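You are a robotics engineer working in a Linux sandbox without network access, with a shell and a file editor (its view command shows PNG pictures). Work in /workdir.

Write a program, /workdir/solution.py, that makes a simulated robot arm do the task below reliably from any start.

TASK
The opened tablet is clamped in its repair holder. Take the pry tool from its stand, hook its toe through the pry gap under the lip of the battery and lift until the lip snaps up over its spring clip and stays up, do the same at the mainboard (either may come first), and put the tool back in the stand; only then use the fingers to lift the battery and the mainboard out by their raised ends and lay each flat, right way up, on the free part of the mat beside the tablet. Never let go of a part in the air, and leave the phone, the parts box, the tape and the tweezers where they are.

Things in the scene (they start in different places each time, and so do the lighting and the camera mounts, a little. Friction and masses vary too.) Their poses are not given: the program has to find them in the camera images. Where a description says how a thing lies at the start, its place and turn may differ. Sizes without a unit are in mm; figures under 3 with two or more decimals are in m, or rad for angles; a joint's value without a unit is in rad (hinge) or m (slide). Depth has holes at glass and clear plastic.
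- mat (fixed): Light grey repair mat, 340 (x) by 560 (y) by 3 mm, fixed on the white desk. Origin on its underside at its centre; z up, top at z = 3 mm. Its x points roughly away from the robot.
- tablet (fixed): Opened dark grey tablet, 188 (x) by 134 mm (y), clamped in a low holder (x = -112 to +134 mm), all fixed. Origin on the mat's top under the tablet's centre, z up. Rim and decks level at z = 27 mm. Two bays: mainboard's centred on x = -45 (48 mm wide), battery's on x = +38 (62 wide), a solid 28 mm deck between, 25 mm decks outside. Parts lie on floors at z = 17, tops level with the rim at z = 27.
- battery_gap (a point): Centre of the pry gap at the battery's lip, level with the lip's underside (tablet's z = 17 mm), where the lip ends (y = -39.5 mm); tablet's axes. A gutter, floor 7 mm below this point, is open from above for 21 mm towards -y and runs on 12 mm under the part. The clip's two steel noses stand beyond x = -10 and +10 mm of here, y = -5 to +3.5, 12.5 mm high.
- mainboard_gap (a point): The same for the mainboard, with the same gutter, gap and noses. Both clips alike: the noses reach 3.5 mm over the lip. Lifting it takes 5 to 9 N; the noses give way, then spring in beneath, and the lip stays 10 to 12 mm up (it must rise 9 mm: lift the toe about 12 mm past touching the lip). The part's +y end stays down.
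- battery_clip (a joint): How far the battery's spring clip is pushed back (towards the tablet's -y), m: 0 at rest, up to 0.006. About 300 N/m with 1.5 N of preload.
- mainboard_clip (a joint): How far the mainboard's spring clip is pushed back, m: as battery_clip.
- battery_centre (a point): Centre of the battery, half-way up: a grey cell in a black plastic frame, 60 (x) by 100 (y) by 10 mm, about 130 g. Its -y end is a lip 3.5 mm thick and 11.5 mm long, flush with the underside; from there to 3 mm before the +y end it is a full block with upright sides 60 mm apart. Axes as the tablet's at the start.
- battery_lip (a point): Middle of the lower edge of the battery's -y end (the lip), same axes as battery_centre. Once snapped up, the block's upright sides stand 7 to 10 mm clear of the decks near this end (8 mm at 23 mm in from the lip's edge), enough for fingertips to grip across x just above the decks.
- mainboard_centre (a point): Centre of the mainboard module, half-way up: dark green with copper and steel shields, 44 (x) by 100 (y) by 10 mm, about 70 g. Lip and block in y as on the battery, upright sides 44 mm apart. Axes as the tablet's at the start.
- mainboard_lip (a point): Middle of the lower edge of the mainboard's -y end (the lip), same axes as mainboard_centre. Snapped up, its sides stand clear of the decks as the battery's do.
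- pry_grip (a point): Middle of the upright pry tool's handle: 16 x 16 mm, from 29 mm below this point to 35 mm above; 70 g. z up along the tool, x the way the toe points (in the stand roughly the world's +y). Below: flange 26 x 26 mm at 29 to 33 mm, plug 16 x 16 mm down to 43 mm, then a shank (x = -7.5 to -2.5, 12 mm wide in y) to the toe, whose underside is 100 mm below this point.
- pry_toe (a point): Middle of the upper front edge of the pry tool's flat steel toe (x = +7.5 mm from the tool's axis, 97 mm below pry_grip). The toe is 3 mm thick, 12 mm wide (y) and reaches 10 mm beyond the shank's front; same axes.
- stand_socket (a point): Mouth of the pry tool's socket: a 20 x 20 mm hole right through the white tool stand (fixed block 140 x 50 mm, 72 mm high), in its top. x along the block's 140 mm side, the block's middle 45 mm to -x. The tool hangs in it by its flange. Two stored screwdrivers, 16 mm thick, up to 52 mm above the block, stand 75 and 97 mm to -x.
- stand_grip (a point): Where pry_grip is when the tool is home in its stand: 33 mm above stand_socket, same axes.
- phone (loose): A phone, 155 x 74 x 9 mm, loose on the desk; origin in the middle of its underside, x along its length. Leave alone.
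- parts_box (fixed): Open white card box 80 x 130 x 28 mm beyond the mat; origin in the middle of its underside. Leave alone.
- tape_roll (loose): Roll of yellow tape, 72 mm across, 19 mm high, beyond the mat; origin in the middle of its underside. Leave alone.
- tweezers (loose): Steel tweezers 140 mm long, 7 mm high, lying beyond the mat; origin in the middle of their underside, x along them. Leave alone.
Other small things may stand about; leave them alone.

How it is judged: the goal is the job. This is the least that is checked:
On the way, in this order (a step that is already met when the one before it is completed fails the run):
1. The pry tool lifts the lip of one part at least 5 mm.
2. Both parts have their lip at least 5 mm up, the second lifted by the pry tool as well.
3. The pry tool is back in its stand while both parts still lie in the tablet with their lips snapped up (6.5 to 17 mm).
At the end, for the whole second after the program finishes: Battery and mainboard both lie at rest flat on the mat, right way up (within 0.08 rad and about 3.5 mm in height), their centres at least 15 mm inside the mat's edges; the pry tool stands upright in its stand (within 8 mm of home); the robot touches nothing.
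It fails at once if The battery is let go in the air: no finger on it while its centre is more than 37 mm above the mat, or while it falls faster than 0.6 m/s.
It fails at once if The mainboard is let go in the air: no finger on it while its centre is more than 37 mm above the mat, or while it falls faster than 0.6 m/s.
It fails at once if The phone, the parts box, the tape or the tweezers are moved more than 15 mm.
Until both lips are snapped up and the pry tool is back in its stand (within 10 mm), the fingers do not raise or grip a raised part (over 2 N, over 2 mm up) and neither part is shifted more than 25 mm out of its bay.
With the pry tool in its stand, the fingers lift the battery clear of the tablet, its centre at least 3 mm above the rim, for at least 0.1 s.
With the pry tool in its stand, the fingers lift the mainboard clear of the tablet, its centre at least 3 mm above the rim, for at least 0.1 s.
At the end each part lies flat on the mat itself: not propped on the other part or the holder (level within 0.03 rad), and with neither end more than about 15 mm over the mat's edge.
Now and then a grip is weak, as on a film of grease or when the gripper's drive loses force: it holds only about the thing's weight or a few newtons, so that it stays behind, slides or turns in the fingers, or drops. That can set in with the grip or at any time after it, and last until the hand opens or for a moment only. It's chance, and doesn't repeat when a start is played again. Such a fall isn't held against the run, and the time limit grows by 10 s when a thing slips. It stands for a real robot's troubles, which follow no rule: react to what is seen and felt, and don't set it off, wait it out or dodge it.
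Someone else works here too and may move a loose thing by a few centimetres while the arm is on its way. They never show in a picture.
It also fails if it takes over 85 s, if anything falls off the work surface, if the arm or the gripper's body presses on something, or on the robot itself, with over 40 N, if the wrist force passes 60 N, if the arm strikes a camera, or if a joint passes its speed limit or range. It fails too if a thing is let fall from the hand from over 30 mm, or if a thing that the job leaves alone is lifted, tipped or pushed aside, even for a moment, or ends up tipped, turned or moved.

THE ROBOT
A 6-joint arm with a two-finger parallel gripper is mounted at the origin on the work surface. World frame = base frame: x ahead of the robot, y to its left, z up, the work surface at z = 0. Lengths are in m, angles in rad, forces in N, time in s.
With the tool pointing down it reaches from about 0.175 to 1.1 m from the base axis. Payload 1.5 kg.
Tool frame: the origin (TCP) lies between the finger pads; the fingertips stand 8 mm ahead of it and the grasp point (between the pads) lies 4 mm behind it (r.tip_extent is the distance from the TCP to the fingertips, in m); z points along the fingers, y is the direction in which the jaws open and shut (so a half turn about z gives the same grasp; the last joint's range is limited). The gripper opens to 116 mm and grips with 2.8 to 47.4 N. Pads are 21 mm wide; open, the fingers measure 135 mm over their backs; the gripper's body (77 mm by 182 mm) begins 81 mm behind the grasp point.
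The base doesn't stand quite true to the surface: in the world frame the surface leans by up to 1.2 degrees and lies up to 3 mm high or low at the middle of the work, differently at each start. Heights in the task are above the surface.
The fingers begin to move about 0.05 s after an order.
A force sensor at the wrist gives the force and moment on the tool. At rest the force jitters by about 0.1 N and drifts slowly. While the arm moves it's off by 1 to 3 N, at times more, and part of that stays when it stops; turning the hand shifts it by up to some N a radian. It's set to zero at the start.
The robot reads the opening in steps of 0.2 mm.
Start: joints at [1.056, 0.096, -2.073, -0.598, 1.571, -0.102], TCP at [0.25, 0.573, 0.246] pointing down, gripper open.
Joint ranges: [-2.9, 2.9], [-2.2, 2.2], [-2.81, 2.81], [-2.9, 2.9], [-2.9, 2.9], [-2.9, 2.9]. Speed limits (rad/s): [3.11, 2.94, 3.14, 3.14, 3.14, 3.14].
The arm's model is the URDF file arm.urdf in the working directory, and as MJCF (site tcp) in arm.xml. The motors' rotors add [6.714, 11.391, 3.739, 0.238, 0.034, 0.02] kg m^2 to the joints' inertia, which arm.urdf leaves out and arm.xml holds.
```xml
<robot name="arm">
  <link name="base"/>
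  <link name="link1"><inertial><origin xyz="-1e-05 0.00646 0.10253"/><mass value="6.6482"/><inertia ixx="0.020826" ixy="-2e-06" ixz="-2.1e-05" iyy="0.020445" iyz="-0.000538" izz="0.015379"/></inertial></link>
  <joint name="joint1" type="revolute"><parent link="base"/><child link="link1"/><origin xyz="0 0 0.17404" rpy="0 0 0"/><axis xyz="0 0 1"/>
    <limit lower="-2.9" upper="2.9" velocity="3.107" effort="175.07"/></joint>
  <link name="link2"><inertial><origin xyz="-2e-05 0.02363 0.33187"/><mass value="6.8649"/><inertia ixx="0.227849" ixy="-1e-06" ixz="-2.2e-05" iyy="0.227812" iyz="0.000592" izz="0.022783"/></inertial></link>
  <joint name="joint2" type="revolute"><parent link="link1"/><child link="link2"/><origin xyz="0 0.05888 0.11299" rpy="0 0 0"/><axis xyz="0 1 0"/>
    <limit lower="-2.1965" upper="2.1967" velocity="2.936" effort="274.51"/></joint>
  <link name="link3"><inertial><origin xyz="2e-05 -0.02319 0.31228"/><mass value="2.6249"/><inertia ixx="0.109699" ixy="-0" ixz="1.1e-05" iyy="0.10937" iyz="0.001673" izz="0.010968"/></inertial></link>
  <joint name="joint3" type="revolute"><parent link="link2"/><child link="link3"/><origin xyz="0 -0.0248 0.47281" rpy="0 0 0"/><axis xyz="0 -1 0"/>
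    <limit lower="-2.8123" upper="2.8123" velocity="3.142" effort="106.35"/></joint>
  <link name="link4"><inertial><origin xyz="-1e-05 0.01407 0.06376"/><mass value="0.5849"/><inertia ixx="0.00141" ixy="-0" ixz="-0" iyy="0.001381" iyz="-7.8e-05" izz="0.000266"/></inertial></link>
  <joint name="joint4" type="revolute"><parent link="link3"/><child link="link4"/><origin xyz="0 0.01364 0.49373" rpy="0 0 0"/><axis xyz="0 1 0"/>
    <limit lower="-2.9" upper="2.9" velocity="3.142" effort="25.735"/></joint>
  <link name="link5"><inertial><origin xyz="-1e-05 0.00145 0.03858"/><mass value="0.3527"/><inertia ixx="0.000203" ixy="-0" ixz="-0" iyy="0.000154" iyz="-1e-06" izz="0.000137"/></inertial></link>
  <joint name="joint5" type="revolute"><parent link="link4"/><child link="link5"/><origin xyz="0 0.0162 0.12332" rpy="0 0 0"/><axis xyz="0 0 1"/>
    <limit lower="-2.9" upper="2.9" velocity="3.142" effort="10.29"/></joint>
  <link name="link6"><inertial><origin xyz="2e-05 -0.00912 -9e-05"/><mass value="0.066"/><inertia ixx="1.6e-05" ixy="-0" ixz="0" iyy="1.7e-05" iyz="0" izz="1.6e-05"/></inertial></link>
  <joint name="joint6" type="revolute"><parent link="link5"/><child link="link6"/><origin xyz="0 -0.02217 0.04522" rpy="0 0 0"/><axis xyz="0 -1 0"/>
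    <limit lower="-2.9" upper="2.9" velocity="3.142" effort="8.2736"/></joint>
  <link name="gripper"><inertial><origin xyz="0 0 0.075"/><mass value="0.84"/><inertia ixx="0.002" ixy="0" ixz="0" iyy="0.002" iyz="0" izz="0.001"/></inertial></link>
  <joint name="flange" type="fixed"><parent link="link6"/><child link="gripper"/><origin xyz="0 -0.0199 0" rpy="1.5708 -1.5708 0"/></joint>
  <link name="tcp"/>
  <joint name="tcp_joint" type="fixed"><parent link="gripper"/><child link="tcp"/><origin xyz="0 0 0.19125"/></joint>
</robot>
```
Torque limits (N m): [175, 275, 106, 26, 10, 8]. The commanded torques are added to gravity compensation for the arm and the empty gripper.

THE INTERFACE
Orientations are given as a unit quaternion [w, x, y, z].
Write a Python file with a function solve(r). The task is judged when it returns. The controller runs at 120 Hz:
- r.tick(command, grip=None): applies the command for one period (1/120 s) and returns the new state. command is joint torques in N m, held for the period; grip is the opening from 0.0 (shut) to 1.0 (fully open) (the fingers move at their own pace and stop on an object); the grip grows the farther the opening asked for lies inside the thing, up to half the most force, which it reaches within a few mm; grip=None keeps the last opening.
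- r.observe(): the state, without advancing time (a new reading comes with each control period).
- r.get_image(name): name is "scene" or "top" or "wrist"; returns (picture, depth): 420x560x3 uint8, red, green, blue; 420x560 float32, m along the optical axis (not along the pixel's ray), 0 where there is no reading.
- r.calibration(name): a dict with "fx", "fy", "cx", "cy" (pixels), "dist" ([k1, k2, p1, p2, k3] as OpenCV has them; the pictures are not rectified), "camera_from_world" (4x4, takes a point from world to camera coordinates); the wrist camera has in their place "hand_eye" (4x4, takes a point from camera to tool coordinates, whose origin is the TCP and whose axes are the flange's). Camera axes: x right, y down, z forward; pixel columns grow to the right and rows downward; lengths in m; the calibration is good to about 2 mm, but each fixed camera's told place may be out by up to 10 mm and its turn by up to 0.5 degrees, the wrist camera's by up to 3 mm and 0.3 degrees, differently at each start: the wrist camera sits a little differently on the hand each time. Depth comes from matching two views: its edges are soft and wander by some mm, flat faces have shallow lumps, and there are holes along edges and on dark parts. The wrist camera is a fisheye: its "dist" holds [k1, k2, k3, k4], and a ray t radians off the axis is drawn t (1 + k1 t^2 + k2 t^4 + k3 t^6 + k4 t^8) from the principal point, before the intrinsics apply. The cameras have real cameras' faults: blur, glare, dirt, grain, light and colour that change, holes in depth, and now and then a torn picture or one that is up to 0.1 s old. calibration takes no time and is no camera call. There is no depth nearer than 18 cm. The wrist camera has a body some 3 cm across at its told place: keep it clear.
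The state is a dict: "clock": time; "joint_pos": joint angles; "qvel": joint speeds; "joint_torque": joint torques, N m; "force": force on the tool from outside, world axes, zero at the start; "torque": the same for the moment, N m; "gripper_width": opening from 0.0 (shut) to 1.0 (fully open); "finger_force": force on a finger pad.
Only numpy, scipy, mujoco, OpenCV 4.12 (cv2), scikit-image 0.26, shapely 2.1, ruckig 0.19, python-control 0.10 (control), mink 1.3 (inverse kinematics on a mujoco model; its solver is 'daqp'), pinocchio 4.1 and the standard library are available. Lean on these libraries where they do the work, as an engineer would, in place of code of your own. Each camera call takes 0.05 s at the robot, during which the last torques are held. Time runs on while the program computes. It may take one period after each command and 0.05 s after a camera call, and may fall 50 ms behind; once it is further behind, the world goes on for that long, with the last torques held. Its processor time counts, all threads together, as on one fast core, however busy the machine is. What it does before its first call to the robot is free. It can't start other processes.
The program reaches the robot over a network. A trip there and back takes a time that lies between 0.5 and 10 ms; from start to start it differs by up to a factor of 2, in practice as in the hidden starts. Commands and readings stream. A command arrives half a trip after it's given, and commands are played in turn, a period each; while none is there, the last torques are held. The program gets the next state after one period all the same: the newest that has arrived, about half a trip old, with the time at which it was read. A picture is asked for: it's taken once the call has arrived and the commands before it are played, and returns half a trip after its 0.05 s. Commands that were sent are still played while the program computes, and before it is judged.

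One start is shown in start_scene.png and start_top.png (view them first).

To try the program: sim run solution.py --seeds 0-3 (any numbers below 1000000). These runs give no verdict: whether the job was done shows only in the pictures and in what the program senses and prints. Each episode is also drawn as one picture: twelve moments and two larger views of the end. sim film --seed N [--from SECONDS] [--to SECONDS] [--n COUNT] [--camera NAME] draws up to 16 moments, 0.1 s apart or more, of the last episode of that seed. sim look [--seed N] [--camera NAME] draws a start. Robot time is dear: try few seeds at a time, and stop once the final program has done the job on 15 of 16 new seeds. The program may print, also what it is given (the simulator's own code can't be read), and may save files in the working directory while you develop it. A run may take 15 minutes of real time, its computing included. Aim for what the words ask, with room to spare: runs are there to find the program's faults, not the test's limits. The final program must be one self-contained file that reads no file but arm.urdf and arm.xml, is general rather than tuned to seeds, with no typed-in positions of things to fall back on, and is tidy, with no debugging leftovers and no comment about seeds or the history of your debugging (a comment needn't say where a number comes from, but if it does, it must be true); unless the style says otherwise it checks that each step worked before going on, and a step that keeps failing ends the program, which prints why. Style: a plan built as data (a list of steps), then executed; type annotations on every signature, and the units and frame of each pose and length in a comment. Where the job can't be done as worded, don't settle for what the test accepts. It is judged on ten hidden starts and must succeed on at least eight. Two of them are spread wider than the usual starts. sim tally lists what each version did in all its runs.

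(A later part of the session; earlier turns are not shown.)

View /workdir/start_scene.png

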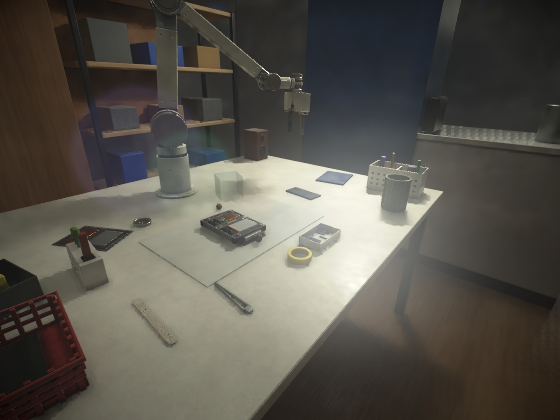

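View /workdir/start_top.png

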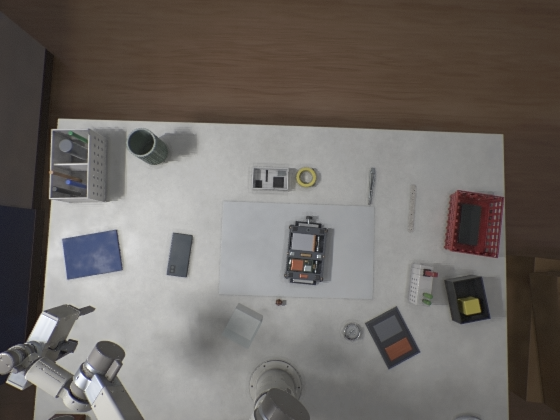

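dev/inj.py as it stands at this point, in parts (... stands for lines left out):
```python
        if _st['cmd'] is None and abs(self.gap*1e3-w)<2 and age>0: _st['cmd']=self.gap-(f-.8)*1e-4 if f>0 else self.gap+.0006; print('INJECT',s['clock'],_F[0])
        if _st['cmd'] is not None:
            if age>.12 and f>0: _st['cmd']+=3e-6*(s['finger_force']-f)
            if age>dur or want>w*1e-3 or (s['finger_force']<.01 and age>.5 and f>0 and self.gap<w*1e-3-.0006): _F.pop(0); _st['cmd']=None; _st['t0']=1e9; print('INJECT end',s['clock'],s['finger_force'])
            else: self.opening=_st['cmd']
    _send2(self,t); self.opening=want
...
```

```bash
cd /workdir; python dev/pl.py 35582 41.5 46.5; sim film --seed 1 --from 42.2 --to 45.6 --n 12 --camera wrist
```

View /workdir/pics/b.png

View /workdir/pics/film_18_4.png

```text
picture: /workdir/pics/part_3_1.png
```

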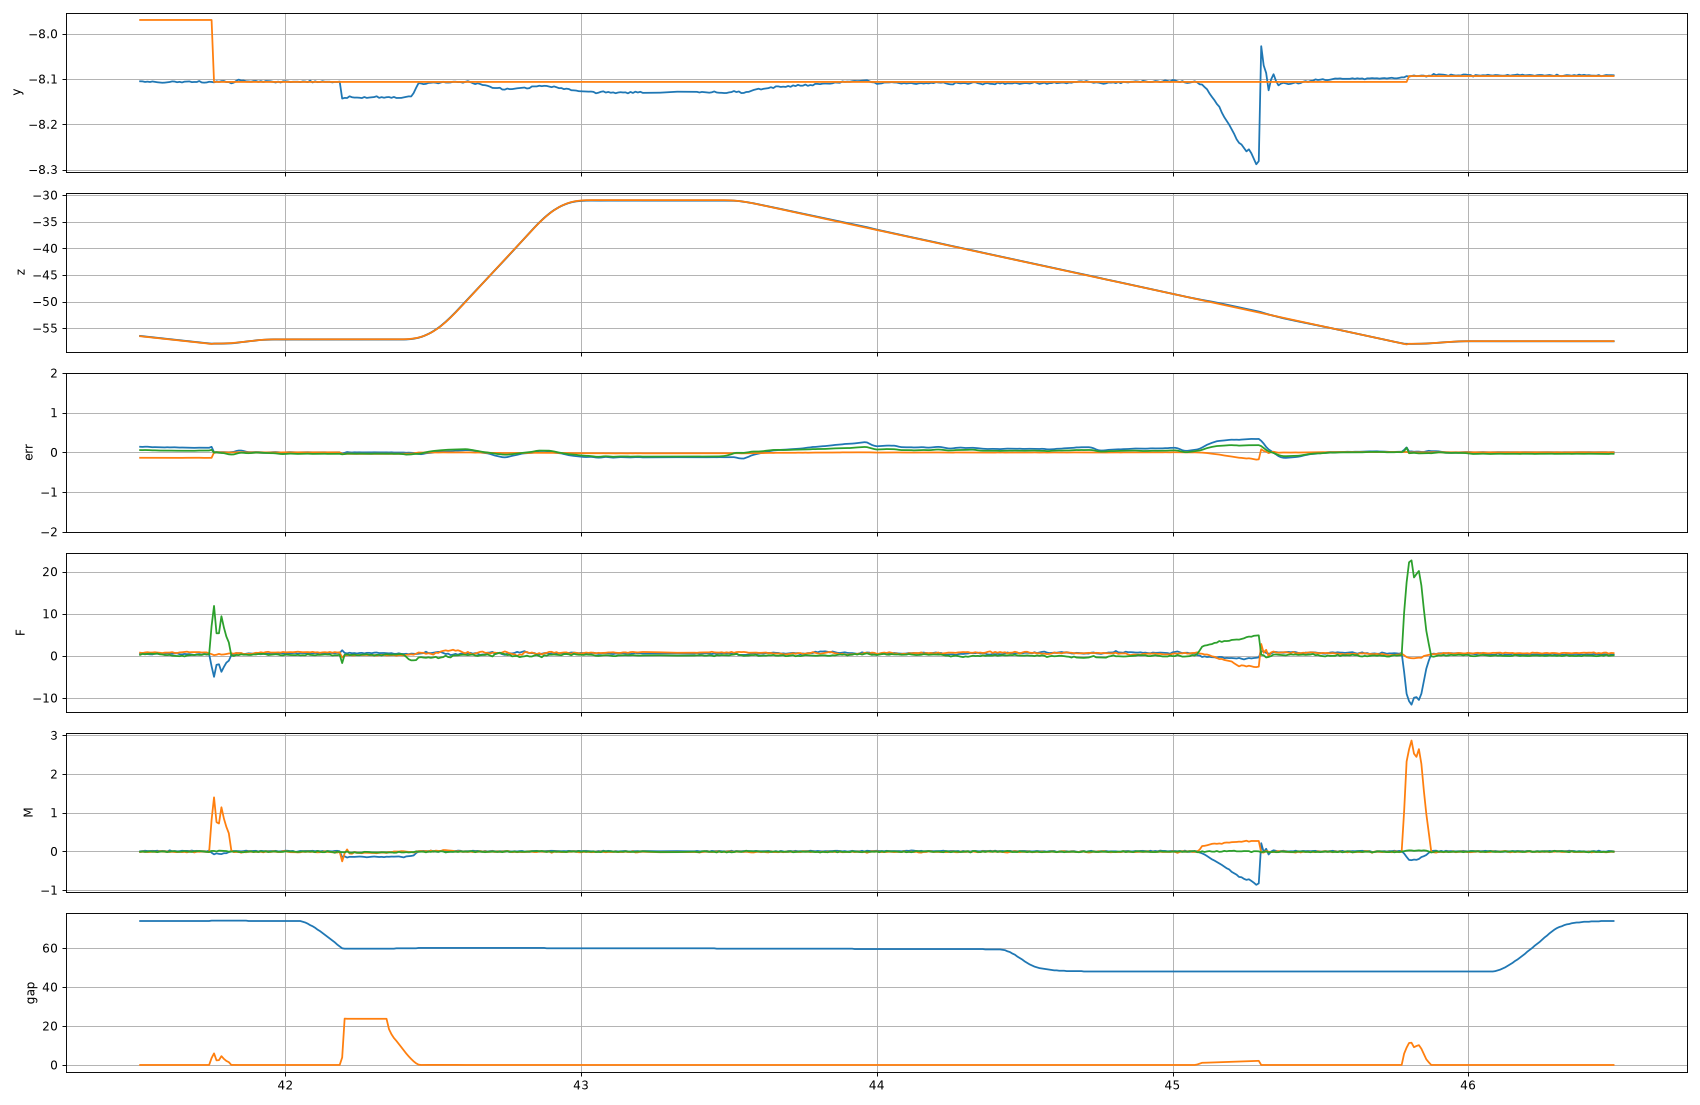

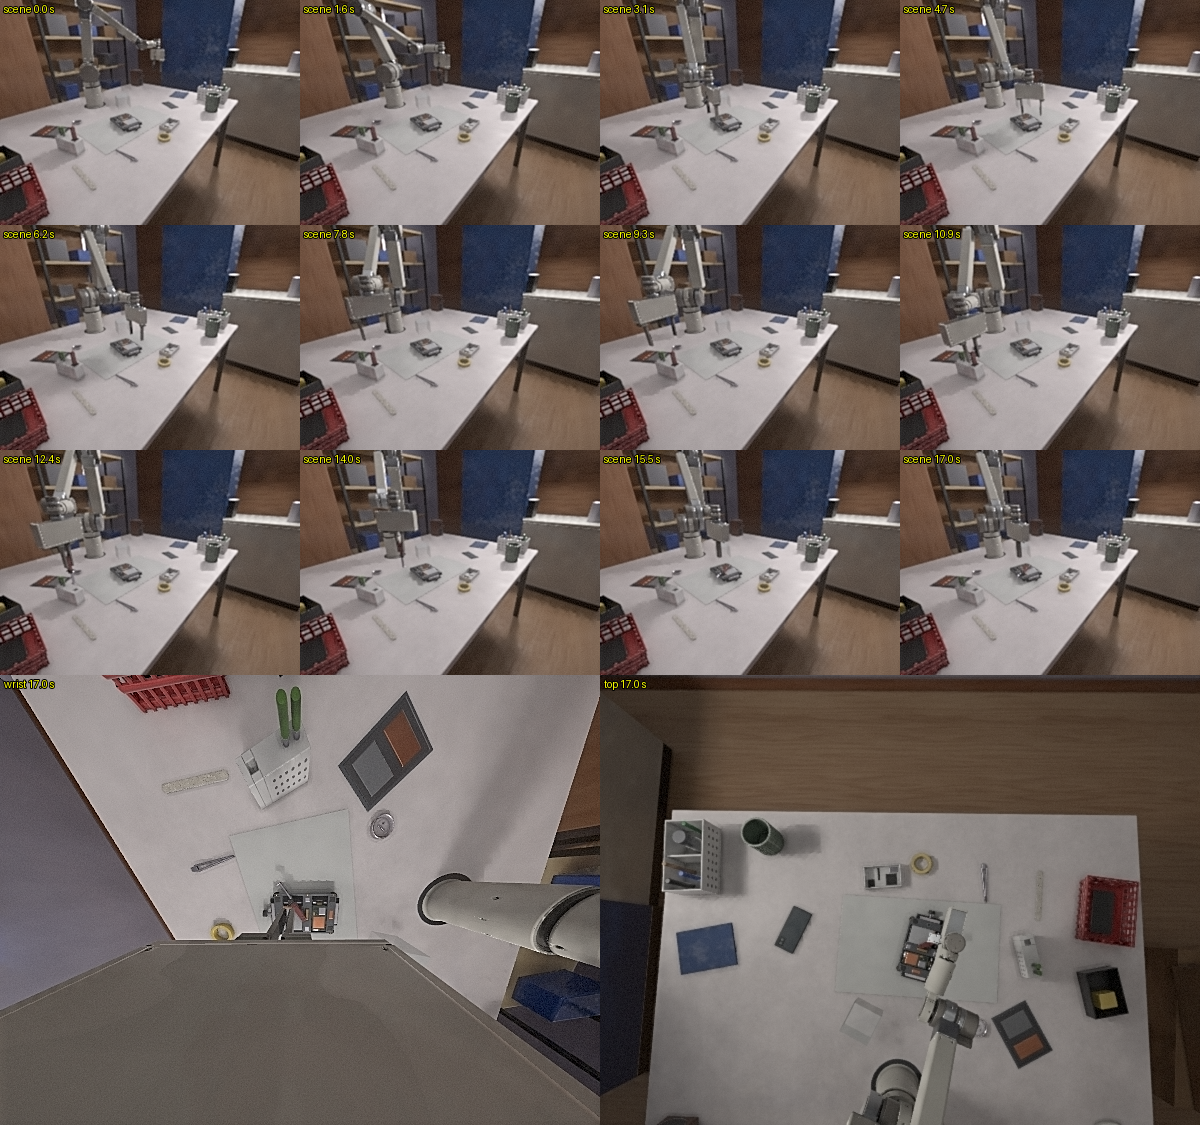

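```bash
cd /workdir/dev; cp ../solution.py v2.bak; cat > job.txt <<'E'
# ----------------------------------------------------------------------------------- the job

@dataclass
class Job:
    """The robot and what it has found out so far."""
    arm: Arm
    top: Camera
    wrist: Camera
    overview: View | None = None  # the latest top picture with the arm out of the way
    desk: Pose | None = None
    mat: Pose | None = None       # the middle of its top face
    tablet: Pose | None = None
    stand: Pose | None = None
    parts: dict[Part, Pose] = field(default_factory=dict)  # as last known
    held: Pose | None = None      # the tool or part last gripped, in the hand's frame
    grip_turn: float = 0.0        # heading of the hand on the tool, from the stand's x
    toe_heading: int = 0          # see SHANK_FACES
    slipped: bool = False         # whether the present grip on the tool has proved weak
    # Where a hand in line with the tool would be, in the frame of the hand that holds it.
    in_line: Pose = field(default_factory=pose)
    # The tool in the frame in which tool_in_hand() sees it.
    sight_error: Pose = field(default_factory=pose)

    @property
    def tool_home(self) -> Pose:
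        return self.stand @ pose(z=TOOL_HOME_Z, yaw=self.grip_turn + self.toe_heading * np.pi / 2)

    @property
    def proper_hold(self) -> Pose:
        """The tool in the frame of a hand in line with it, when it has not slipped."""
        return DOWN @ pose(z=-TOOL_GRIP_Z, yaw=self.toe_heading * np.pi / 2)

    def hand_to_view(self, spot: Pose, height: float, yaw: float) -> Pose:
        """Hand pose that puts the wrist camera straight over a spot, the TCP `height` above it."""
        return spot @ pose(z=height, yaw=yaw) @ DOWN @ pose(*-self.wrist.mount[:2, 3])

    def hand_for(self, thing: Pose) -> Pose:
        """Hand pose that puts the held thing at this pose."""
        return thing @ np.linalg.inv(self.held)

    def hand_for_toe(self, x: float, y: float, z: float) -> Pose:
        """Hand pose that puts the tool's axis at (x, y) and its toe's underside at z, in the
        tablet's frame, with the toe pointing along +y."""
        return self.hand_for(self.tablet @ pose(x, y, z + TOE_DEPTH, np.pi / 2))

    def toe(self) -> Array:
        """The toe's underside on the tool's axis, in the tablet's frame."""
        return seen_from(self.tablet, self.arm.hand @ self.held @ pose(z=-TOE_DEPTH))[:3, 3]

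    def rise_to(self, height: float, pace: Pace) -> None:
        """Raise the TCP to this height above the mat, if it is lower."""
        lift = height - seen_from(self.tablet, self.arm.hand)[2, 3]
        if lift > 0.001:
            self.arm.shift(self.tablet, (0, 0, lift), pace)


# --------------------------------------------------------------------------- finding the scene

@@SURVEY@@
# ------------------------------------------------------------------------------- the pry tool

def take_tool(job: Job) -> None:
    """Draw the tool from its stand, and see which way its toe points and how it sits."""
    arm = job.arm
    job.held, job.in_line, job.sight_error, job.slipped = job.proper_hold, pose(), pose(), False
    arm.opening = TOOL_OPENING
    above = job.hand_for(job.tool_home @ pose(z=0.062))
    arm.travel(above, CLEAR_HEIGHT if apart(arm.hand, above) > 0.1 else 0)
    arm.set_jaws(TOOL_OPENING)
    require(not arm.move(job.hand_for(job.tool_home), GENTLE, push=8), "the fingers hit the tool")
    arm.grip(HANDLE_WIDTH)
    arm.shift(job.stand, (0, 0, TOOL_LIFT), GENTLE)
    view = job.wrist.look()
    job.toe_heading = toe_heading(view, arm.hand)
    job.held = job.proper_hold
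    seen = tool_in_hand(view, arm.hand, job.toe_heading)
    print("toe", job.toe_heading, coordinates(seen_from(job.proper_hold, seen)))  # DEV
    require(toe_distance(seen, job.held) < 0.004 and arm.grip_is_firm, "the grip on the tool is weak")
    job.sight_error = seen_from(seen, job.held)
    require(job.toe_heading != 3, "held this way, the wrist cannot turn the toe to the lips")


def prepare_new_grip(job: Job) -> None:
    """After a failed try at taking the tool: leave it in its stand, and choose the next grip."""
    execute(STOW_TOOL, job)
    if job.toe_heading == 3:
        quarter = 1 if job.stand[1, 3] > 0 else -1
        job.grip_turn, job.toe_heading = job.grip_turn + quarter * np.pi / 2, (3 - quarter) % 4


def check_tool(job: Job) -> None:
    """Look at the held tool, and follow it if it has moved in the fingers."""
    view = job.wrist.look()
    job.arm.check_grip()
    seen = tool_in_hand(view, job.arm.hand @ job.in_line, job.toe_heading) @ job.sight_error
    print("  hold", coordinates(seen_from(job.proper_hold, seen)), toe_distance(job.in_line @ seen, job.held))  # DEV
    if toe_distance(job.in_line @ seen, job.held) > 0.0018:
        job.held = job.in_line @ seen
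    job.slipped |= toe_distance(seen, job.proper_hold) > 0.004 or not job.arm.grip_is_firm


def renew_grip(job: Job) -> None:
    """With the tool standing on its toe, loosen the jaws and take it afresh."""
    arm = job.arm
    check_tool(job)
    tool = arm.hand @ job.held
    require(abs(job.toe()[2] - GUTTER_Z) < 0.003 and tilt(seen_from(job.tablet, tool)) < 0.035,
            "the tool does not stand upright on the gutter's floor")
    print(f"{arm.state['clock']:.1f} s: the grip on the tool is weak; renewing it")
    arm.set_jaws(HANDLE_WIDTH + 0.005)
    job.held, job.slipped = job.proper_hold, False
    arm.move(job.hand_for(tool), GENTLE)
    arm.grip(HANDLE_WIDTH)
    arm.shift(job.tablet, (0, 0, 0.004), NEAR)
    check_tool(job)


def find_gutter_floor(job: Job, part: Part) -> float:
    """Lower the toe into the pry gap until it feels the floor; return the floor's height as the
    toe finds it (tablet's frame). A weak grip is renewed there."""
    for _ in range(3):
        blocked = job.arm.move(job.hand_for_toe(part.bay_x, GUTTER_MIDDLE_Y, GUTTER_Z + 0.003), NEAR, push=5)
        require(not blocked, "the toe missed the pry gap")
        felt = job.arm.touch_down(job.tablet, 0.007, TOUCH)
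        print("floor", felt, job.toe())  # DEV
        if felt and not job.slipped:
            return job.toe()[2]
        renew_grip(job)
    raise StepFailed("the tool keeps slipping")


def withdraw_toe(job: Job) -> None:
    """Take the toe out from under a lip, if it is there, and up out of the gutter."""
    _, y, z = job.toe()
    if z < RIM_Z and 0.001 < abs(y - GUTTER_MIDDLE_Y) < 0.02:
        job.arm.shift(job.tablet, (0, GUTTER_MIDDLE_Y - y, 0), PROBE, push=6)
    if z < TOE_HOVER:
        require(not job.arm.shift(job.tablet, (0, 0, TOE_HOVER - z), GENTLE, push=8), "the toe is caught")


def lip_rise(job: Job, part: Part) -> float:
    lip = job.parts[part] @ pose(0, -PART_LENGTH / 2, -PART_THICKNESS)
    return seen_from(job.tablet, lip)[2, 3] - LIP_Z


def pry(part: Part, job: Job) -> None:
    """Hook the toe under the part's lip, lift it over the clip and see that it stays up."""
    arm, x = job.arm, part.bay_x
    arm.travel(job.hand_for_toe(x, GUTTER_MIDDLE_Y, TOE_HOVER), arm.hand[2, 3] - 0.01, CARRY)
    check_tool(job)
    blocked = arm.move(job.hand_for_toe(x, GUTTER_MIDDLE_Y, RIM_Z + 0.006), GENTLE, push=8)
    require(not blocked, "the toe hit the tablet")
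    floor = find_gutter_floor(job, part)
    touching = floor + LIP_Z - GUTTER_Z - TOE_THICKNESS  # the toe's height when it meets the lip
    hooked_y = LIP_Y + 0.0005                            # leaves 2 mm between shank and lip
    arm.move(job.hand_for_toe(x, GUTTER_MIDDLE_Y, (floor + touching) / 2), PROBE)
    arm.move(job.hand_for_toe(x, hooked_y, (floor + touching) / 2), PROBE, push=2.5)
    print("in", job.toe())  # DEV
    require(job.toe()[1] > hooked_y - 0.003, "the toe does not go under the lip")
    arm.shift(job.tablet, (0, 0, touching + 0.012 - job.toe()[2]), PROBE, push=18)
    arm.hold(0.1)
    arm.shift(job.tablet, (0, 0, -0.0035), PROBE, push=4)
    arm.shift(job.tablet, (0, GUTTER_MIDDLE_Y - job.toe()[1], 0), PROBE, push=6)
    check_tool(job)
    if job.slipped:
        find_gutter_floor(job, part)
    withdraw_toe(job)
    camera_y = seen_from(job.tablet, arm.hand @ job.wrist.mount)[1, 3]
    arm.shift(job.tablet, (0, -0.02 - camera_y, 0), CARRY)
    job.parts[part] = top_face(job.wrist.look(), part, job.parts[part])
    print("lip", lip_rise(job, part))  # DEV
    require(lip_rise(job, part) > SNAPPED_UP, "the lip did not stay up")


def prepare_new_pry(job: Job) -> None:
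    """After a failed try at prying: get the tool, held, into the clear."""
    if job.arm.holding:
        with suppress(StepFailed):
            withdraw_toe(job)
    if not job.arm.holding:
        execute(STOW_TOOL, job)
        execute(TAKE_TOOL, job)


def tool_is_home(job: Job) -> bool:
    """Whether the handle is seen standing in the socket, from a hand that is near the stand."""
    if apart(job.arm.hand, job.stand) > 0.1:
        return False
    job.arm.move(job.stand @ pose(z=0.125, yaw=job.grip_turn) @ DOWN, CARRY)
    top = job.tool_home @ pose(z=HANDLE_TOP)
    return len(job.wrist.look().within(top, (-0.012, 0.012, -0.012, 0.012, -0.006, 0.006))) > 20


def pick_up_fallen_tool(job: Job) -> None:
    """Take the lying tool with the hand at a slant, so that the opposite slant stands it up."""
    arm, tool = job.arm, None
    for guess in (arm.hand, job.tablet, job.stand):
        if tool is None:
            spot = laid_on(job.tablet, pose(*guess[:3, 3]))
            arm.move(job.hand_to_view(spot, SEARCH_HEIGHT, 0), FAST)
            tool = find_lying_tool(job.wrist.look(), spot)
    require(tool is not None, "the fallen tool is not to be seen")
    spot = laid_on(job.tablet, pose(*tool[:3, 3]))
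    arm.move(job.hand_to_view(spot, SEARCH_HEIGHT, 0), FAST)
    tool = find_lying_tool(job.wrist.look(), spot)
    require(tool is not None, "the fallen tool is not to be seen")
    print("fallen", seen_from(job.tablet, tool)[:3])  # DEV
    job.grip_turn, job.toe_heading, job.sight_error = 0.0, 0, pose()
    job.in_line = np.linalg.inv(pose(0.0055, pitch=-np.pi / 4))
    job.held = job.in_line @ job.proper_hold
    grip = job.hand_for(tool)
    arm.opening = 0.032
    arm.travel(pose(z=0.03) @ grip, CLEAR_HEIGHT)
    arm.move(pose(z=0.005) @ grip, NEAR, push=4)
    arm.touch_down(job.tablet, 0.006, FINGER_TOUCH, back=0.0005)
    job.held = seen_from(arm.hand, tool)
    arm.grip(HANDLE_WIDTH)
    job.rise_to(0.16, CARRY)
    job.toe_heading = toe_heading(job.wrist.look(), arm.hand @ job.in_line)
    print("heading", job.toe_heading)  # DEV
    job.held = job.held @ pose(yaw=job.toe_heading * np.pi / 2)


def stow_tool(job: Job) -> None:
    """Get the tool into its stand, from the hand or from where it fell, and leave it there."""
    arm = job.arm
    if not arm.holding:
        arm.set_jaws(0.07)
        job.rise_to(CLEAR_HEIGHT, CARRY)
        if tool_is_home(job):
            return
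        pick_up_fallen_tool(job)
    home = job.tool_home
    above = job.hand_for(home @ pose(z=TOOL_LIFT))
    arm.travel(above, above[2, 3], CARRY)
    check_tool(job)
    mouth = TOE_DEPTH - TOOL_HOME_Z  # lift at which the toe is level with the socket's mouth
    for lift, pace in ((mouth + 0.004, GENTLE), (mouth - 0.004, PROBE), (0.013, GENTLE), (0.003, PROBE)):
        require(not arm.move(job.hand_for(home @ pose(z=lift)), pace, push=7),
                "the tool does not go into its socket")
    felt = arm.touch_down(home, 0.007, TOUCH)
    in_line = arm.hand @ job.in_line
    flange = in_line @ pose(z=flange_distance(job.wrist.look(), in_line))
    print("stow", felt, seen_from(home, arm.hand @ job.held)[:3, 3], seen_from(home, flange)[2, 3] - FLANGE_TOP)  # DEV
    require(seen_from(home, flange)[2, 3] - FLANGE_TOP < 0.004, "the tool is not seated")
    arm.set_jaws(TOOL_OPENING)
    arm.shift(home, (0, 0, 0.08), FAST)
    job.overview = job.top.look()


# ---------------------------------------------------------------------------------- the parts

@@SPOT@@
def hand_across(job: Job, lying: Pose, height: float) -> Pose:
    """Hand pose over a part's point, `height` above the mat, with the jaws across the part.
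    The camera is on the side of the part's +y end wherever the wrist can turn that far."""
    spot = laid_on(job.tablet, lying)
    turn = -np.pi / 2 if 0.9 < coordinates(spot)[3] < 2.3 else np.pi / 2
    return spot @ pose(z=height, yaw=turn) @ DOWN


def match_part(view: View, part: Part, guess: Pose, reach: float, cell: float,
               turns: Array) -> tuple[Pose, float]:
    """Find a part's top face, whether it lies on the dark tablet or on the light mat."""
    return max((match_marks(view, guess, part.marks, surround, (reach, reach), cell, turns)
                for surround in (DECK_BRIGHTNESS, MAT_BRIGHTNESS)), key=lambda result: result[1])


def measure_part(job: Job, part: Part, found: Pose) -> View:
    """Hover over where the part is thought to lie and measure its pose."""
    arm = job.arm
    arm.opening = part.width + 0.035
    hover = hand_across(job, found @ pose(y=RAISED_END_Y), PART_HOVER)
    arm.travel(hover, CLEAR_HEIGHT if apart(arm.hand, job.stand) < 0.1 else 0)
    view = job.wrist.look()
    for reach, cell, turns in ((0.016, 0.002, fan(12, 3)), (0.005, 0.001, fan(2, 1))):
        found, score = match_part(view, part, top_face(view, part, found), reach, cell, turns)
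    print("part", round(score, 2), coordinates(seen_from(job.tablet, found)))  # DEV
    require(score > 0.5, f"the {part.name} is not to be seen right way up")
    job.parts[part] = found
    return view


def locate_part(job: Job, part: Part) -> View:
    """Measure the part where it was last known; failing that, search for it from higher up."""
    with suppress(StepFailed):
        return measure_part(job, part, job.parts[part])
    spot = laid_on(job.tablet, pose(*job.parts[part][:3, 3]))
    job.arm.move(job.hand_to_view(spot, SEARCH_HEIGHT, np.pi / 2), FAST)
    view = job.wrist.look()
    found, _ = max((match_part(view, part, spot @ pose(z=height), 0.12, 0.0025, fan(180, 8))
                    for height in (PART_THICKNESS, RIM_Z + 0.005)), key=lambda result: result[1])
    print("search", _, coordinates(seen_from(job.tablet, found)))  # DEV
    return measure_part(job, part, found)


def lies_in_bay(job: Job, part: Part) -> bool:
    x, y, z = seen_from(job.tablet, job.parts[part])[:3, 3]
    return abs(x - part.bay_x) < 0.006 and abs(y) < 0.025 and z < RIM_Z + 0.009


def lies_on_mat(job: Job, part: Part) -> bool:
    lying = seen_from(job.tablet, job.parts[part])
    return (tilt(lying) < 0.028 and abs(lying[2, 3] - PART_THICKNESS) < 0.003
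            and clearance(job.mat, part, job.parts[part]) > 0.005)


def pick_part(job: Job, part: Part, view: View) -> None:
    """Grip the part across its width, just above what lies beside it, and lift it clear."""
    arm, lying = job.arm, job.parts[part]
    grip = lying @ pose(y=RAISED_END_Y if lies_in_bay(job, part) else 0)
    spot, top = laid_on(job.tablet, grip), seen_from(job.tablet, grip)[2, 3]
    side, ground = part.width / 2 + 0.007, max(top - PART_THICKNESS, 0)  # heights above the mat
    for x in (side, -side - 0.008):
        below = view.within(spot, (x, x + 0.008, -0.01, 0.01, -0.01, 0.07))[:, 2]
        if len(below) > 10:
            ground = max(ground, np.percentile(below, 70))
    print("ground", ground, top)  # DEV
    require(top - ground > 0.003, f"there is no room for the fingers beside the {part.name}")
    arm.opening = 2 * side
    arm.move(hand_across(job, grip, top + FINGERTIP + 0.01), CARRY)
    blocked = arm.move(hand_across(job, grip, ground + FINGERTIP + 0.004), PROBE, push=4)
    if blocked:
        arm.shift(spot, (0, 0, 0.001), NEAR)
    elif not arm.touch_down(spot, 0.0085, FINGER_TOUCH, back=0.0008):
        arm.move(hand_across(job, grip, ground + FINGERTIP), PROBE)
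    print("deck", blocked, seen_from(job.tablet, arm.hand)[2, 3] - FINGERTIP)  # DEV
    require(seen_from(job.tablet, arm.hand)[2, 3] - FINGERTIP < top - 0.001, "the fingers are in the way of something")
    _, y, z, _, _, slope = coordinates(seen_from(spot, lying))
    job.held = seen_from(arm.hand, spot @ pose(0, y, z, roll=slope))
    arm.grip(part.width)
    lift = max(CARRY_TOP + 0.005 - top, 0.02)
    arm.shift(spot, (0, 0, lift), NEAR)
    far_end = arm.hand @ job.held @ pose(y=0.028 * np.sign(job.held[0, 1]))
    _, height = job.wrist.look().rectify(far_end, (0.012, 0.012), 0.001)
    print("sag", np.mean(height < -0.007), np.mean(np.isfinite(height)), arm.gap)  # DEV
    if np.mean(height < -0.007) > 0.3:
        arm.shift(spot, (0, 0, 0.006 - lift), PROBE, push=8)
        raise StepFailed(f"the {part.name} turned in the fingers")


def place_part(job: Job, part: Part, spot: Pose) -> None:
    """Carry the part low to its spot and let go once the mat bears it. It comes down slanting
    towards its lip, so that a far end that has sagged is drawn flat."""
    arm = job.arm
    arm.move(job.hand_for(spot @ pose(0, 0.012, CARRY_TOP - PART_THICKNESS)), CARRY)
    require(not arm.move(job.hand_for(spot @ pose(z=0.006)), NEAR, push=12), "something is in the way")
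    felt = arm.touch_down(spot, 0.011, SET_DOWN, back=0.0002, push=4)
    print("down", felt, seen_from(spot, arm.hand @ job.held)[:3, 3], arm.gap)  # DEV
    job.parts[part] = spot
    job.held = None
    arm.set_jaws(part.width + 0.014)


def let_go(part: Part, job: Job) -> None:
    """After a failed try at moving a part: set it down where it is, and rise. The touch is
    lighter than the push that would latch it under its clip again."""
    arm = job.arm
    if arm.holding:
        with suppress(StepFailed):
            height = seen_from(job.tablet, arm.hand)[2, 3] - FINGERTIP
            arm.touch_down(job.tablet, height + 0.003, SET_DOWN, back=0.0003, push=1.8)
    if job.held is not None:
        under, job.held = laid_on(job.tablet, arm.hand @ job.held), None
        over_tablet = abs(seen_from(job.tablet, under)[1, 3]) < TABLET_HALF_Y
        job.parts[part] = under @ pose(z=RIM_Z + 0.005 if over_tablet else PART_THICKNESS)
    arm.set_jaws(part.width + 0.014)
    job.rise_to(PART_HOVER, CARRY)


def lay_out(part: Part, job: Job) -> None:
    """Move the part from wherever it lies to the mat, and see that it lies flat there."""
    job.held = None
    view = locate_part(job, part)
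    if lies_in_bay(job, part) and lip_rise(job, part) < SNAPPED_UP:
        print(f"{job.arm.state['clock']:.1f} s: the {part.name} is latched again")
        for step in prying_steps([part]):
            execute(step, job)
        job.held = None
        view = locate_part(job, part)
    if not lies_on_mat(job, part):
        spot = choose_spot(job, part)
        pick_part(job, part, view)
        place_part(job, part, spot)
        locate_part(job, part)
        require(lies_on_mat(job, part), f"the {part.name} does not lie flat on the mat")


# ----------------------------------------------------------------------------------- the plan

@dataclass(frozen=True)
class Step:
    name: str
    run: Callable[[Job], None]                    # raises StepFailed if one of its checks fails
    recover: Callable[[Job], None] | None = None  # makes ready for another try
    tries: int = 3


TAKE_TOOL = Step("take the pry tool", take_tool, prepare_new_grip, tries=4)
STOW_TOOL = Step("put the pry tool in its stand", stow_tool)


def prying_steps(parts: Sequence[Part]) -> list[Step]:
    pries = [Step(f"pry the {part.name} up", partial(pry, part), prepare_new_pry, tries=4) for part in parts]
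    return [TAKE_TOOL, *pries, STOW_TOOL]


PLAN = [
    Step("survey the desk", survey),
    Step("measure the tablet", measure_tablet),
    Step("measure the stand", measure_stand),
    *prying_steps(PARTS),
    *(Step(f"lay the {part.name} on the mat", partial(lay_out, part), partial(let_go, part), tries=4)
      for part in PARTS),
]


class GaveUp(Exception):
    """A step keeps failing; the message says which and why."""


def execute(step: Step, job: Job) -> None:
    """Run a step until it works, recovering between tries."""
    complaint = ""
    for attempt in range(step.tries):
        try:
            if attempt and step.recover is not None:
                step.recover(job)
            return step.run(job)
        except StepFailed as failure:
            complaint = str(failure)
            print(f"{job.arm.state['clock']:.1f} s: trying to {step.name}: {complaint}")
    raise GaveUp(f"could not {step.name}: {complaint}")


def solve(r: Any) -> None:
    arm = Arm(r)
    job = Job(arm, Camera(arm, "top"), Camera(arm, "wrist"))
    try:
        for step in PLAN:
            print(arm.state["clock"], step.name)  # DEV
            execute(step, job)
        print(f"Done after {arm.state['clock']:.1f} s.")
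    except GaveUp as reason:
        print(f"Stopped: {reason}.")
    arm.hold(0.1)
    arm.rest()
E
python - <<'E'
from ed import rep
s=open('../solution.py').read()
j=open('job.txt').read().replace('@@SURVEY@@',s[s.index('def survey('):s.index('def take_tool(')].rstrip()+'\n\n').replace('@@SPOT@@',s[s.index('def choose_spot('):s.index('def locate_part(')].rstrip()+'\n\n')
s=s[:s.index('# ----------------------------------------------------------------------------------- the job')]+j
a=s.index('    def move(self'); b=s.index('# ------------------------------------------------------------------------------------ vision')
s=s[:a]+'''    def move(self, target: Pose, pace: Pace, push: float | None = None) -> bool:
        """Move the hand straight to the target. Stop early and return True if the way is
        resisted with more than `push` newtons; stop and fail on a crash or a lost load."""
        start = coordinates(self.forward(self.goal) @ DOWN)
        span = coordinates(target @ DOWN) - start

        def joints_at(share: float, near: Array) -> Array:
            return self.inverse(pose(*(start + share * span)) @ DOWN, near)

        samples = [self.goal]
        for share in np.linspace(1 / 8, 1, 8):
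            samples.append(joints_at(share, samples[-1]))
        sweep = max(8 * np.abs(np.diff(samples, axis=0)).max(), 1e-6)  # rad, at the steepest rate
        length = max(np.linalg.norm(span[:3]), 1e-6)
        order = ruckig.InputParameter(1)  # the share of the way, from 0 to 1
        order.target_position = [1.0]
        order.max_velocity = [min(pace.speed / length, JOINT_SPEED / sweep, 20)]
        order.max_acceleration = [min(pace.acceleration / max(length, sweep / 4), 200)]
        order.max_jerk = [12 * order.max_acceleration[0]]
        generator, output = ruckig.Ruckig(1, PERIOD), ruckig.OutputParameter(1)
        if push is not None:
            self.hold(0.07)
        tare, stopped, crashed = self.force(8), False, False
        limit = max(CRASH_FORCE, np.linalg.norm(self.force(1)) + 10)
        while True:
            result = generator.update(order, output)
            output.pass_to_input(order)
            self.track(joints_at(output.new_position[0], self.goal))
            if result != ruckig.Result.Working:
                break
            crashed |= np.linalg.norm(self.force()) > limit
            resisted = push is not None and (tare - self.force()) @ span[:3] / length > push
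            lost = self.gripped_gap is not None and not self.holding
            if not stopped and (crashed or resisted or lost):
                stopped = True
                if pace.speed <= NEAR.speed:
                    self.goal, self.goal_speed = np.array(self.state["joint_pos"]), np.zeros(6)
                    self.bias[:] = 0
                    break
                order.control_interface = ruckig.ControlInterface.Velocity
                order.max_acceleration = [3 * order.max_acceleration[0]]
                order.max_jerk = [6 * order.max_jerk[0]]
        self.check_grip()
        require(not crashed, "the hand ran into something")
        return stopped

    def shift(self, frame: Pose, offset: Sequence[float], pace: Pace, push: float | None = None) -> bool:
        """Move by an offset given in the axes of `frame`."""
        return self.move(pose(*frame[:3, :3] @ offset) @ self.forward(self.goal), pace, push)

    def touch_down(self, frame: Pose, reach: float, pace: Pace, back: float = 0, push: float = 2.5) -> bool:
        """Sink along the frame's z by at most `reach` until something is felt, then rise by
        `back`. Return whether something was felt."""
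        felt = self.shift(frame, (0, 0, -reach), pace, push)
        if back:
            self.shift(frame, (0, 0, back), NEAR)
        return felt

    def travel(self, target: Pose, height: float, pace: Pace = FAST) -> None:
        """Go to the target, crossing with the TCP at this world height or above."""
        for corner in (self.forward(self.goal), target):
            if corner[2, 3] < height - 0.002:
                self.move(pose(z=height - corner[2, 3]) @ corner, pace)
        self.move(target, pace)

    def set_jaws(self, opening: float) -> None:
        """Order a jaw gap and wait until the fingers stand still."""
        self.opening, self.gripped_gap = opening, None
        self.hold(0.12)
        for _ in range(30):
            before = self.gap
            self.hold(0.07)
            if abs(self.gap - before) < 0.0003:
                return

    def grip(self, width: float) -> None:
        """Close with full force on a thing of this width."""
        self.set_jaws(width - 0.011)
        require(abs(self.gap - width) < 0.004, "the fingers missed")
        self.gripped_gap = width

    def check_grip(self) -> None:
        if self.gripped_gap is not None and not self.holding:
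            self.gripped_gap = None
            raise StepFailed("it has slipped out of the fingers")


'''+s[b:]
open('../solution.py','w').write(s)
rep(('''    def force(self''','''    @property
    def holding(self) -> bool:
        return self.gripped_gap is not None and self.gap > self.gripped_gap - 0.004

    @property
    def grip_is_firm(self) -> bool:
        return self.state["finger_force"] > 0.8 * GRIP_FORCE

    def force(self'''),
('''        self.forces = deque''','''        self.gripped_gap: float | None = None          # width of the thing in the jaws
        self.forces = deque'''),
("CRASH_FORCE = 25.0","CRASH_FORCE = 25.0\nGRIP_FORCE = 23.7      # on each pad, with the jaws ordered well inside a thing"),
("PROBE, TOUCH, FINGER_TOUCH = Pace(0.025, 0.3), Pace(0.012, 0.15), Pace(0.006, 0.1)","PROBE, TOUCH = Pace(0.025, 0.3), Pace(0.012, 0.15)\nSET_DOWN, FINGER_TOUCH = Pace(0.009, 0.12), Pace(0.006, 0.1)"),
('''def laid_on(''','''def apart(one: Pose, other: Pose) -> float:
    """Horizontal distance between two frames' origins."""
    return float(np.linalg.norm((one - other)[:2, 3]))


def laid_on('''),
('''CLEAR_HEIGHT = 0.19  # world height of the TCP at which the empty hand clears everything
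TOOL_LIFT = 0.125    # above its home, at which the toe clears the screwdrivers
''','''SNAPPED_UP = 0.007    # least rise of a lip that rests on its clip

CLEAR_HEIGHT = 0.19   # world height of the TCP at which the empty hand clears everything
SEARCH_HEIGHT = 0.17  # of the TCP above the mat, to look for a fallen thing
PART_HOVER = 0.085    # of the TCP above the mat, to measure a part
CARRY_TOP = 0.056     # of a carried part's top face above the mat
TOE_HOVER = 0.055     # of the toe above the mat, over the tablet
TOOL_LIFT = 0.125     # of the tool above its home, at which the toe clears the screwdrivers
TOOL_OPENING = 0.04   # of the jaws around the handle
'''),
("FINGERTIP + 0.003, 0.07))","FINGERTIP + 0.006, 0.07))"),
('''def tool_in_hand(''','''def toe_heading(view: View, hand: Pose) -> int:
    """Which way the held tool's toe points (see SHANK_FACES): the shank lies off the axis."""
    face = shank_face(view, hand, flange_distance(view, hand))
    return int(np.linalg.norm(SHANK_FACES - face[:2], axis=1).argmin())


def tool_in_hand('''),
('''def top_face(''','''def find_lying_tool(view: View, ground: Pose) -> Pose | None:
    """A tool that lies near the origin of the ground plane, found by its red handle. The pose's
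    x is the handle's upper face, whichever way the toe points."""
    red, green, blue = np.moveaxis(view.colour / np.median(view.colour[view.camera.usable], axis=0), 2, 0)
    mask = red - green - np.abs(green - blue) > 0.25 * red + 0.03
    count, labels = cv2.connectedComponents(cv2.dilate(mask.astype(np.uint8), np.ones((3, 3), np.uint8)))
    mask &= np.isfinite(view.points[..., 2])
    points, labels, handles = transform(np.linalg.inv(ground), view.points[mask]), labels[mask], []
    for label in np.flatnonzero(np.bincount(labels, minlength=count) > 40):
        blob = points[labels == label]
        centre = blob.mean(axis=0)
        axes = np.linalg.svd(blob - centre, full_matrices=False)[2]
        low, high = np.percentile((blob - centre) @ axes.T, (1, 99), axis=0)
        length, width, _ = high - low
        if 0.05 < length < 0.075 and width < 0.028 and centre[2] < 0.08 and abs(axes[0, 2]) < 0.6:
            handles.append((centre + axes[0] * (low[0] + high[0]) / 2, axes[0]))
    if not handles:
        return None
    centre, axis = min(handles, key=lambda handle: np.linalg.norm(handle[0]))
    face = ground @ pose(*centre, np.arctan2(axis[1], axis[0]), -np.arcsin(axis[2]))

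    def ridge(frame: Pose) -> float:
        """How much something narrow stands out beyond the handle's +x end."""
        _, height = view.rectify(frame @ pose(0.065, 0, -0.005), (0.03, 0.02), 0.002)
        height = np.nan_to_num(height, nan=-1.0)
        middle, sides = height[6:15].max(axis=0), height[[0, 1, 2, -3, -2, -1]].max(axis=0)
        return float(np.clip(middle - sides, 0, 0.008).mean() - np.abs(middle).clip(0, 0.02).mean() / 4)

    towards_toe = max((face, face @ pose(yaw=np.pi)), key=ridge)
    print("ridge", ridge(face), ridge(face @ pose(yaw=np.pi)))  # DEV
    return towards_toe @ pose(0.003, 0, -HANDLE_WIDTH / 2, pitch=-np.pi / 2)


def top_face('''),
("fan(15, 1))","fan(20, 1))"))
E
cat >> rec.py <<'E'
_move=Arm.move
def _rmove(self,target,pace,push=None):
    n=len(_LOG['ticks']); d=(target-self.forward(self.goal))[:3,3]; out=_move(self,target,pace,push)
    if push is not None and not out:
        F=np.array(_LOG['ticks'][n:])[:,19:22]@d/max(np.linalg.norm(d),1e-6); m=(F[:8].mean()-np.convolve(F,np.ones(3)/3,'valid')).max()
        if m>.6*push: print('   near guard',sys._getframe(1).f_code.co_name,self.state['clock'],round(m,1),push)
    return out
Arm.move=_rmove
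E
cat > inj.py <<'E'

# ---- development fault injection: (width mm, delay after grip s, finger force N, duration s)
_F=None; _st={'t0':None,'cmd':None}
_send2=Arm.send
def _isend(self,t):
    global _F
    if _F is None: _F=list(FAULTS.get('%05d'%(abs(self.robot.calibration('top')['camera_from_world'][0,3])*1e7%1e5),[]))
    s=self.state; want=self.opening
    if self.opening>self.gap and _st['cmd'] is None: _st['t0']=None
    elif _st['t0'] is None and s['finger_force']>20: _st['t0']=s['clock']
    if _F and _st['t0'] is not None:
        w,d,f,dur=_F[0]; age=s['clock']-_st['t0']-d
        if _st['cmd'] is None and abs(self.gap*1e3-w)<2 and age>0: _st['cmd']=self.gap-f*1e-4 if f>0 else self.gap+.0006; print('INJECT',s['clock'],_F[0])
        if _st['cmd'] is not None:
            if age>.12 and f>0: _st['cmd']+=(1e-5 if s['finger_force']<f else 3e-6)*(s['finger_force']-f)
            if age>dur or want>w*1e-3 or (age>.3 and f>0 and self.gap<w*1e-3-.0006): _F.pop(0); _st['cmd']=None; _st['t0']=1e9; print('INJECT end',s['clock'],s['finger_force'])
            else: self.opening=_st['cmd']
    _send2(self,t); self.opening=want
Arm.send=_isend
E
bash goi.sh 0,1,3,4 "{'20007':[(16,2.2,0,.25)],'35582':[(60,0,1.2,99),(44,.75,0,.12)],'90429':[(60,.9,0,.12),(44,1.65,0,.12)],'21550':[(16,2.6,0,.25)]}" | grep -vE "hold|floor|^    in|spot|ground"
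```

```text
seed 0: ran (86.29 s, 1.44 s of it while the program computed)
  peaks (forces smoothed over 0.04 s; joint_speed as a share of its limit): {'wrist_N': 10.2, 'joint_speed': 0.76}
    0.3417 measure the tablet
    5.5917 measure the stand
    8.8333 take the pry tool
    toe 2 [ 0.0003 -0.      0.0001  0.     -0.0022  0.    ]
    12.4667 pry the battery up
    INJECT 13.0667 (16, 2.2, 0, 0.25)
    INJECT end 13.3167 0.0
    13.6 s: trying to pry the battery up: it has slipped out of the fingers
    ridge 0.007449793163686991 -0.001192300347611308
    ridge 0.007299970369786024 -0.0013916363241150975
    fallen [[ 0.0193 -0.9759  0.2174 -0.0604]
     [-0.0863 -0.2183 -0.9721  0.1616]
     [ 0.9961 -0.     -0.0885  0.0096]]
    heading 1
    stow True [-0.0001 -0.0001  0.0011] -6.663488268802628e-05
    toe 1 [ 0.      0.0007  0.0002 -0.      0.     -0.0044]
    33.5 s: trying to take the pry tool: the grip on the tool is weak
    stow True [ 0.     -0.0001 -0.0003] -0.0028500664938826935
    toe 1 [ 0.      0.0006  0.0003 -0.      0.     -0.0067]
    lip 0.0110759591717196
    51.025 pry the mainboard up
    lip 0.01134096707248608
    58.3417 put the pry tool in its stand
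    stow True [ 0.     -0.0001  0.0001] -0.003180302714702165
    65.6917 lay the battery on the mat
    part 0.76 [ 0.038   0.0116  0.0327  0.0021  0.004  -0.111 ]
    deck False 0.02714852909620906
    sag 0.0 0.0 0.059701706602309945
    down True [0.0002 0.0001 0.0006] 0.059701706602309945
    part 0.66 [ 0.0505 -0.1476  0.0104  0.0057  0.0041 -0.0017]
    75.7833 lay the mainboard on the mat
    part 0.71 [-0.0449  0.012   0.0329  0.0038  0.0059 -0.1078]
    deck False 0.027138246936210572
    sag 0.0 0.0 0.04357648681261852
    down True [0.0003 0.     0.0007] 0.04357648681261852
    part 0.76 [-0.0597 -0.1473  0.0106  0.0006  0.008   0.0007]
    Done after 84.8 s.
    LOG 20007 [ 9.393  11.3434  7.4815  1.6492  0.592   0.4766]
seed 1: ran (67.73 s, 1.65 s of it while the program computed)
  peaks (forces smoothed over 0.04 s; joint_speed as a share of its limit): {'wrist_N': 12.77, 'joint_speed': 0.76}
    0.3417 measure the tablet
    5.3583 measure the stand
    9.35 take the pry tool
    toe 2 [ 0.0006 -0.      0.0008  0.     -0.0041  0.    ]
    12.975 pry the battery up
    lip 0.010788305280884869
    22.0917 pry the mainboard up
    lip 0.010951321506414313
    29.675 put the pry tool in its stand
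    stow True [-0.0002  0.0001  0.0001] -0.003276302728720714
    37.2417 lay the battery on the mat
    part 0.76 [ 0.0376  0.0113  0.0328 -0.0029  0.0018 -0.1075]
    deck False 0.02885562588402899
    INJECT 42.0917 (60, 0, 1.2, 99)
    INJECT end 42.925 0.0
    sag 1.0 1.0 0.04914352697810723
    43.3 s: trying to lay the battery on the mat: it has slipped out of the fingers
    part 0.78 [ 0.0378  0.0116  0.0328 -0.0016  0.002  -0.1084]
    deck False 0.02885439686842501
    sag 0.0 0.0 0.059701706602309945
    down True [0.0001 0.0002 0.0006] 0.059701706602309945
    part 0.71 [ 0.05   -0.1483  0.0103  0.0035  0.0007  0.0008]
    52.3167 lay the mainboard on the mat
    part 0.67 [-0.0452  0.0116  0.033  -0.0009  0.0017 -0.108 ]
    deck False 0.028850249104997255
    INJECT 56.75 (44, 0.75, 0, 0.12)
    INJECT end 56.8667 0.011019335961464094
    sag 1.0 1.0 0.033594207895190485
    57.2 s: trying to lay the mainboard on the mat: it has slipped out of the fingers
    part 0.66 [-0.0458  0.0115  0.0331  0.0035 -0.0004 -0.1083]
    deck False 0.028857417294004525
    sag 0.0 0.0 0.04357648681261852
    down True [0.0002 0.0001 0.0009] 0.04357648681261852
    part 0.76 [-0.0599 -0.1477  0.0106 -0.0018  0.0001 -0.0028]
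    Done after 66.2 s.
    LOG 35582 [ 9.5593 11.7448  7.0802  1.7014  0.5919  0.4899]
seed 3: ran (91.43 s, 1.77 s of it while the program computed)
  peaks (forces smoothed over 0.04 s; joint_speed as a share of its limit): {'wrist_N': 10.53, 'joint_speed': 0.76}
    0.3417 measure the tablet
    5.7 measure the stand
    9.1583 take the pry tool
    toe 2 [ 0.0006 -0.     -0.0002 -0.      0.0037 -0.    ]
    12.8 pry the battery up
    lip 0.011188093656404392
    21.875 pry the mainboard up
    lip 0.011429060500933116
    29.425 put the pry tool in its stand
    stow True [ 0.0001 -0.0002  0.0001] -0.002411280521700542
    36.5 lay the battery on the mat
    part 0.81 [ 0.0375  0.012   0.0325  0.0005  0.0035 -0.1081]
    deck False 0.025284206651946674
    42.5 s: trying to lay the battery on the mat: it has slipped out of the fingers
    part 0.8 [ 0.0373  0.012   0.0325 -0.0006  0.0032 -0.1068]
    deck False 0.02530173561862139
    INJECT 48.0583 (60, 0.9, 0, 0.12)
    INJECT end 48.2167 0.0
    sag 0.0 0.2208 0.06027760730908465
    48.5 s: trying to lay the battery on the mat: it has slipped out of the fingers
    part 0.54 [ 0.0382  0.0111  0.0272 -0.0024  0.0023 -0.0013]
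    49.9 s: the battery is latched again
    toe 2 [ 0.0003 -0.     -0.0004 -0.      0.0066 -0.    ]
    lip 0.011065335889545912
    stow True [ 0.     -0.0002  0.0001] -0.003741257309547028
    part 0.8 [ 0.0376  0.012   0.0325  0.0027  0.0024 -0.109 ]
    deck False 0.02527683044220267
    sag 0.0 0.0 0.059701706602309945
    down True [ 0.0002 -0.0001  0.0004] 0.059701706602309945
    part 0.68 [ 0.0508 -0.1473  0.0103 -0.0002  0.0042 -0.0006]
    82.3083 lay the mainboard on the mat
    part 0.72 [-0.0452  0.0124  0.0328  0.0008  0.0026 -0.109 ]
    deck False 0.02530128663747192
    sag 0.0 0.0 0.04357648681261852
    INJECT 88.1667 (44, 1.65, 0, 0.12)
    INJECT end 88.2833 0.005872874303349818
    88.4 s: trying to lay the mainboard on the mat: it has slipped out of the fingers
    part 0.76 [-0.0598  0.1646  0.0105  0.0423  0.0032 -0.0005]
    Done after 89.9 s.
    LOG 90429 [ 9.8532 14.8136  7.0167  1.6707  0.5791  0.4827]
seed 4: ran (79.2 s, 1.43 s of it while the program computed)
  peaks (forces smoothed over 0.04 s; joint_speed as a share of its limit): {'wrist_N': 14.08, 'joint_speed': 0.77}
    0.3417 measure the tablet
    5.5917 measure the stand
    9.4083 take the pry tool
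    toe 2 [ 0.0001 -0.     -0.0007 -0.      0.0026 -0.    ]
    13.0333 pry the battery up
    INJECT 14.0333 (16, 2.6, 0, 0.25)
    INJECT end 14.2833 0.0
    14.5 s: trying to pry the battery up: it has slipped out of the fingers
    ridge 0.00675951549783349 -0.0025742780417203903
    ridge 0.005905150435864925 -0.0034954247530549765
    fallen [[-0.      0.9999  0.0164  0.0244]
     [-0.0021 -0.0164  0.9999 -0.0005]
     [ 1.      0.      0.0021  0.0356]]
    heading 2
    stow True [-0.0001 -0.     -0.0009] -0.002192766194270789
    toe 2 [ 0.     -0.     -0.0007 -0.      0.0016 -0.    ]
    lip 0.011483498660130632
    43.9917 pry the mainboard up
    lip 0.011437652244743836
    51.5167 put the pry tool in its stand
    stow True [-0.0002  0.      0.0001] -0.004363406678387621
    58.9417 lay the battery on the mat
    part 0.74 [ 0.0382  0.0122  0.0324  0.0008  0.0016 -0.1084]
    deck False 0.027516810831599507
    sag 0.0 0.224 0.059701706602309945
    down True [0.0002 0.0001 0.0004] 0.059701706602309945
    part 0.64 [ 0.051  -0.1474  0.0104  0.0025 -0.0017 -0.0014]
    68.7667 lay the mainboard on the mat
    part 0.7 [-0.0449  0.0125  0.0327 -0.0007  0.0028 -0.1066]
    deck False 0.027527697119978475
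    sag 0.0 0.128 0.04357648681261852
    down True [0.0003 0.     0.0007] 0.04357648681261852
    part 0.73 [-0.0492 -0.1474  0.0107  0.0019 -0.0032  0.0001]
    Done after 77.7 s.
    LOG 21550 [ 9.6476 11.8146  7.0559  1.5788  0.6016  0.485 ]
seed 0 drawn, picture: /workdir/pics/film_22_0.png
seed 1 drawn, picture: /workdir/pics/film_22_1.png
seed 3 drawn, picture: /workdir/pics/film_22_3.png
seed 4 drawn, picture: /workdir/pics/film_22_4.png
4 run
```

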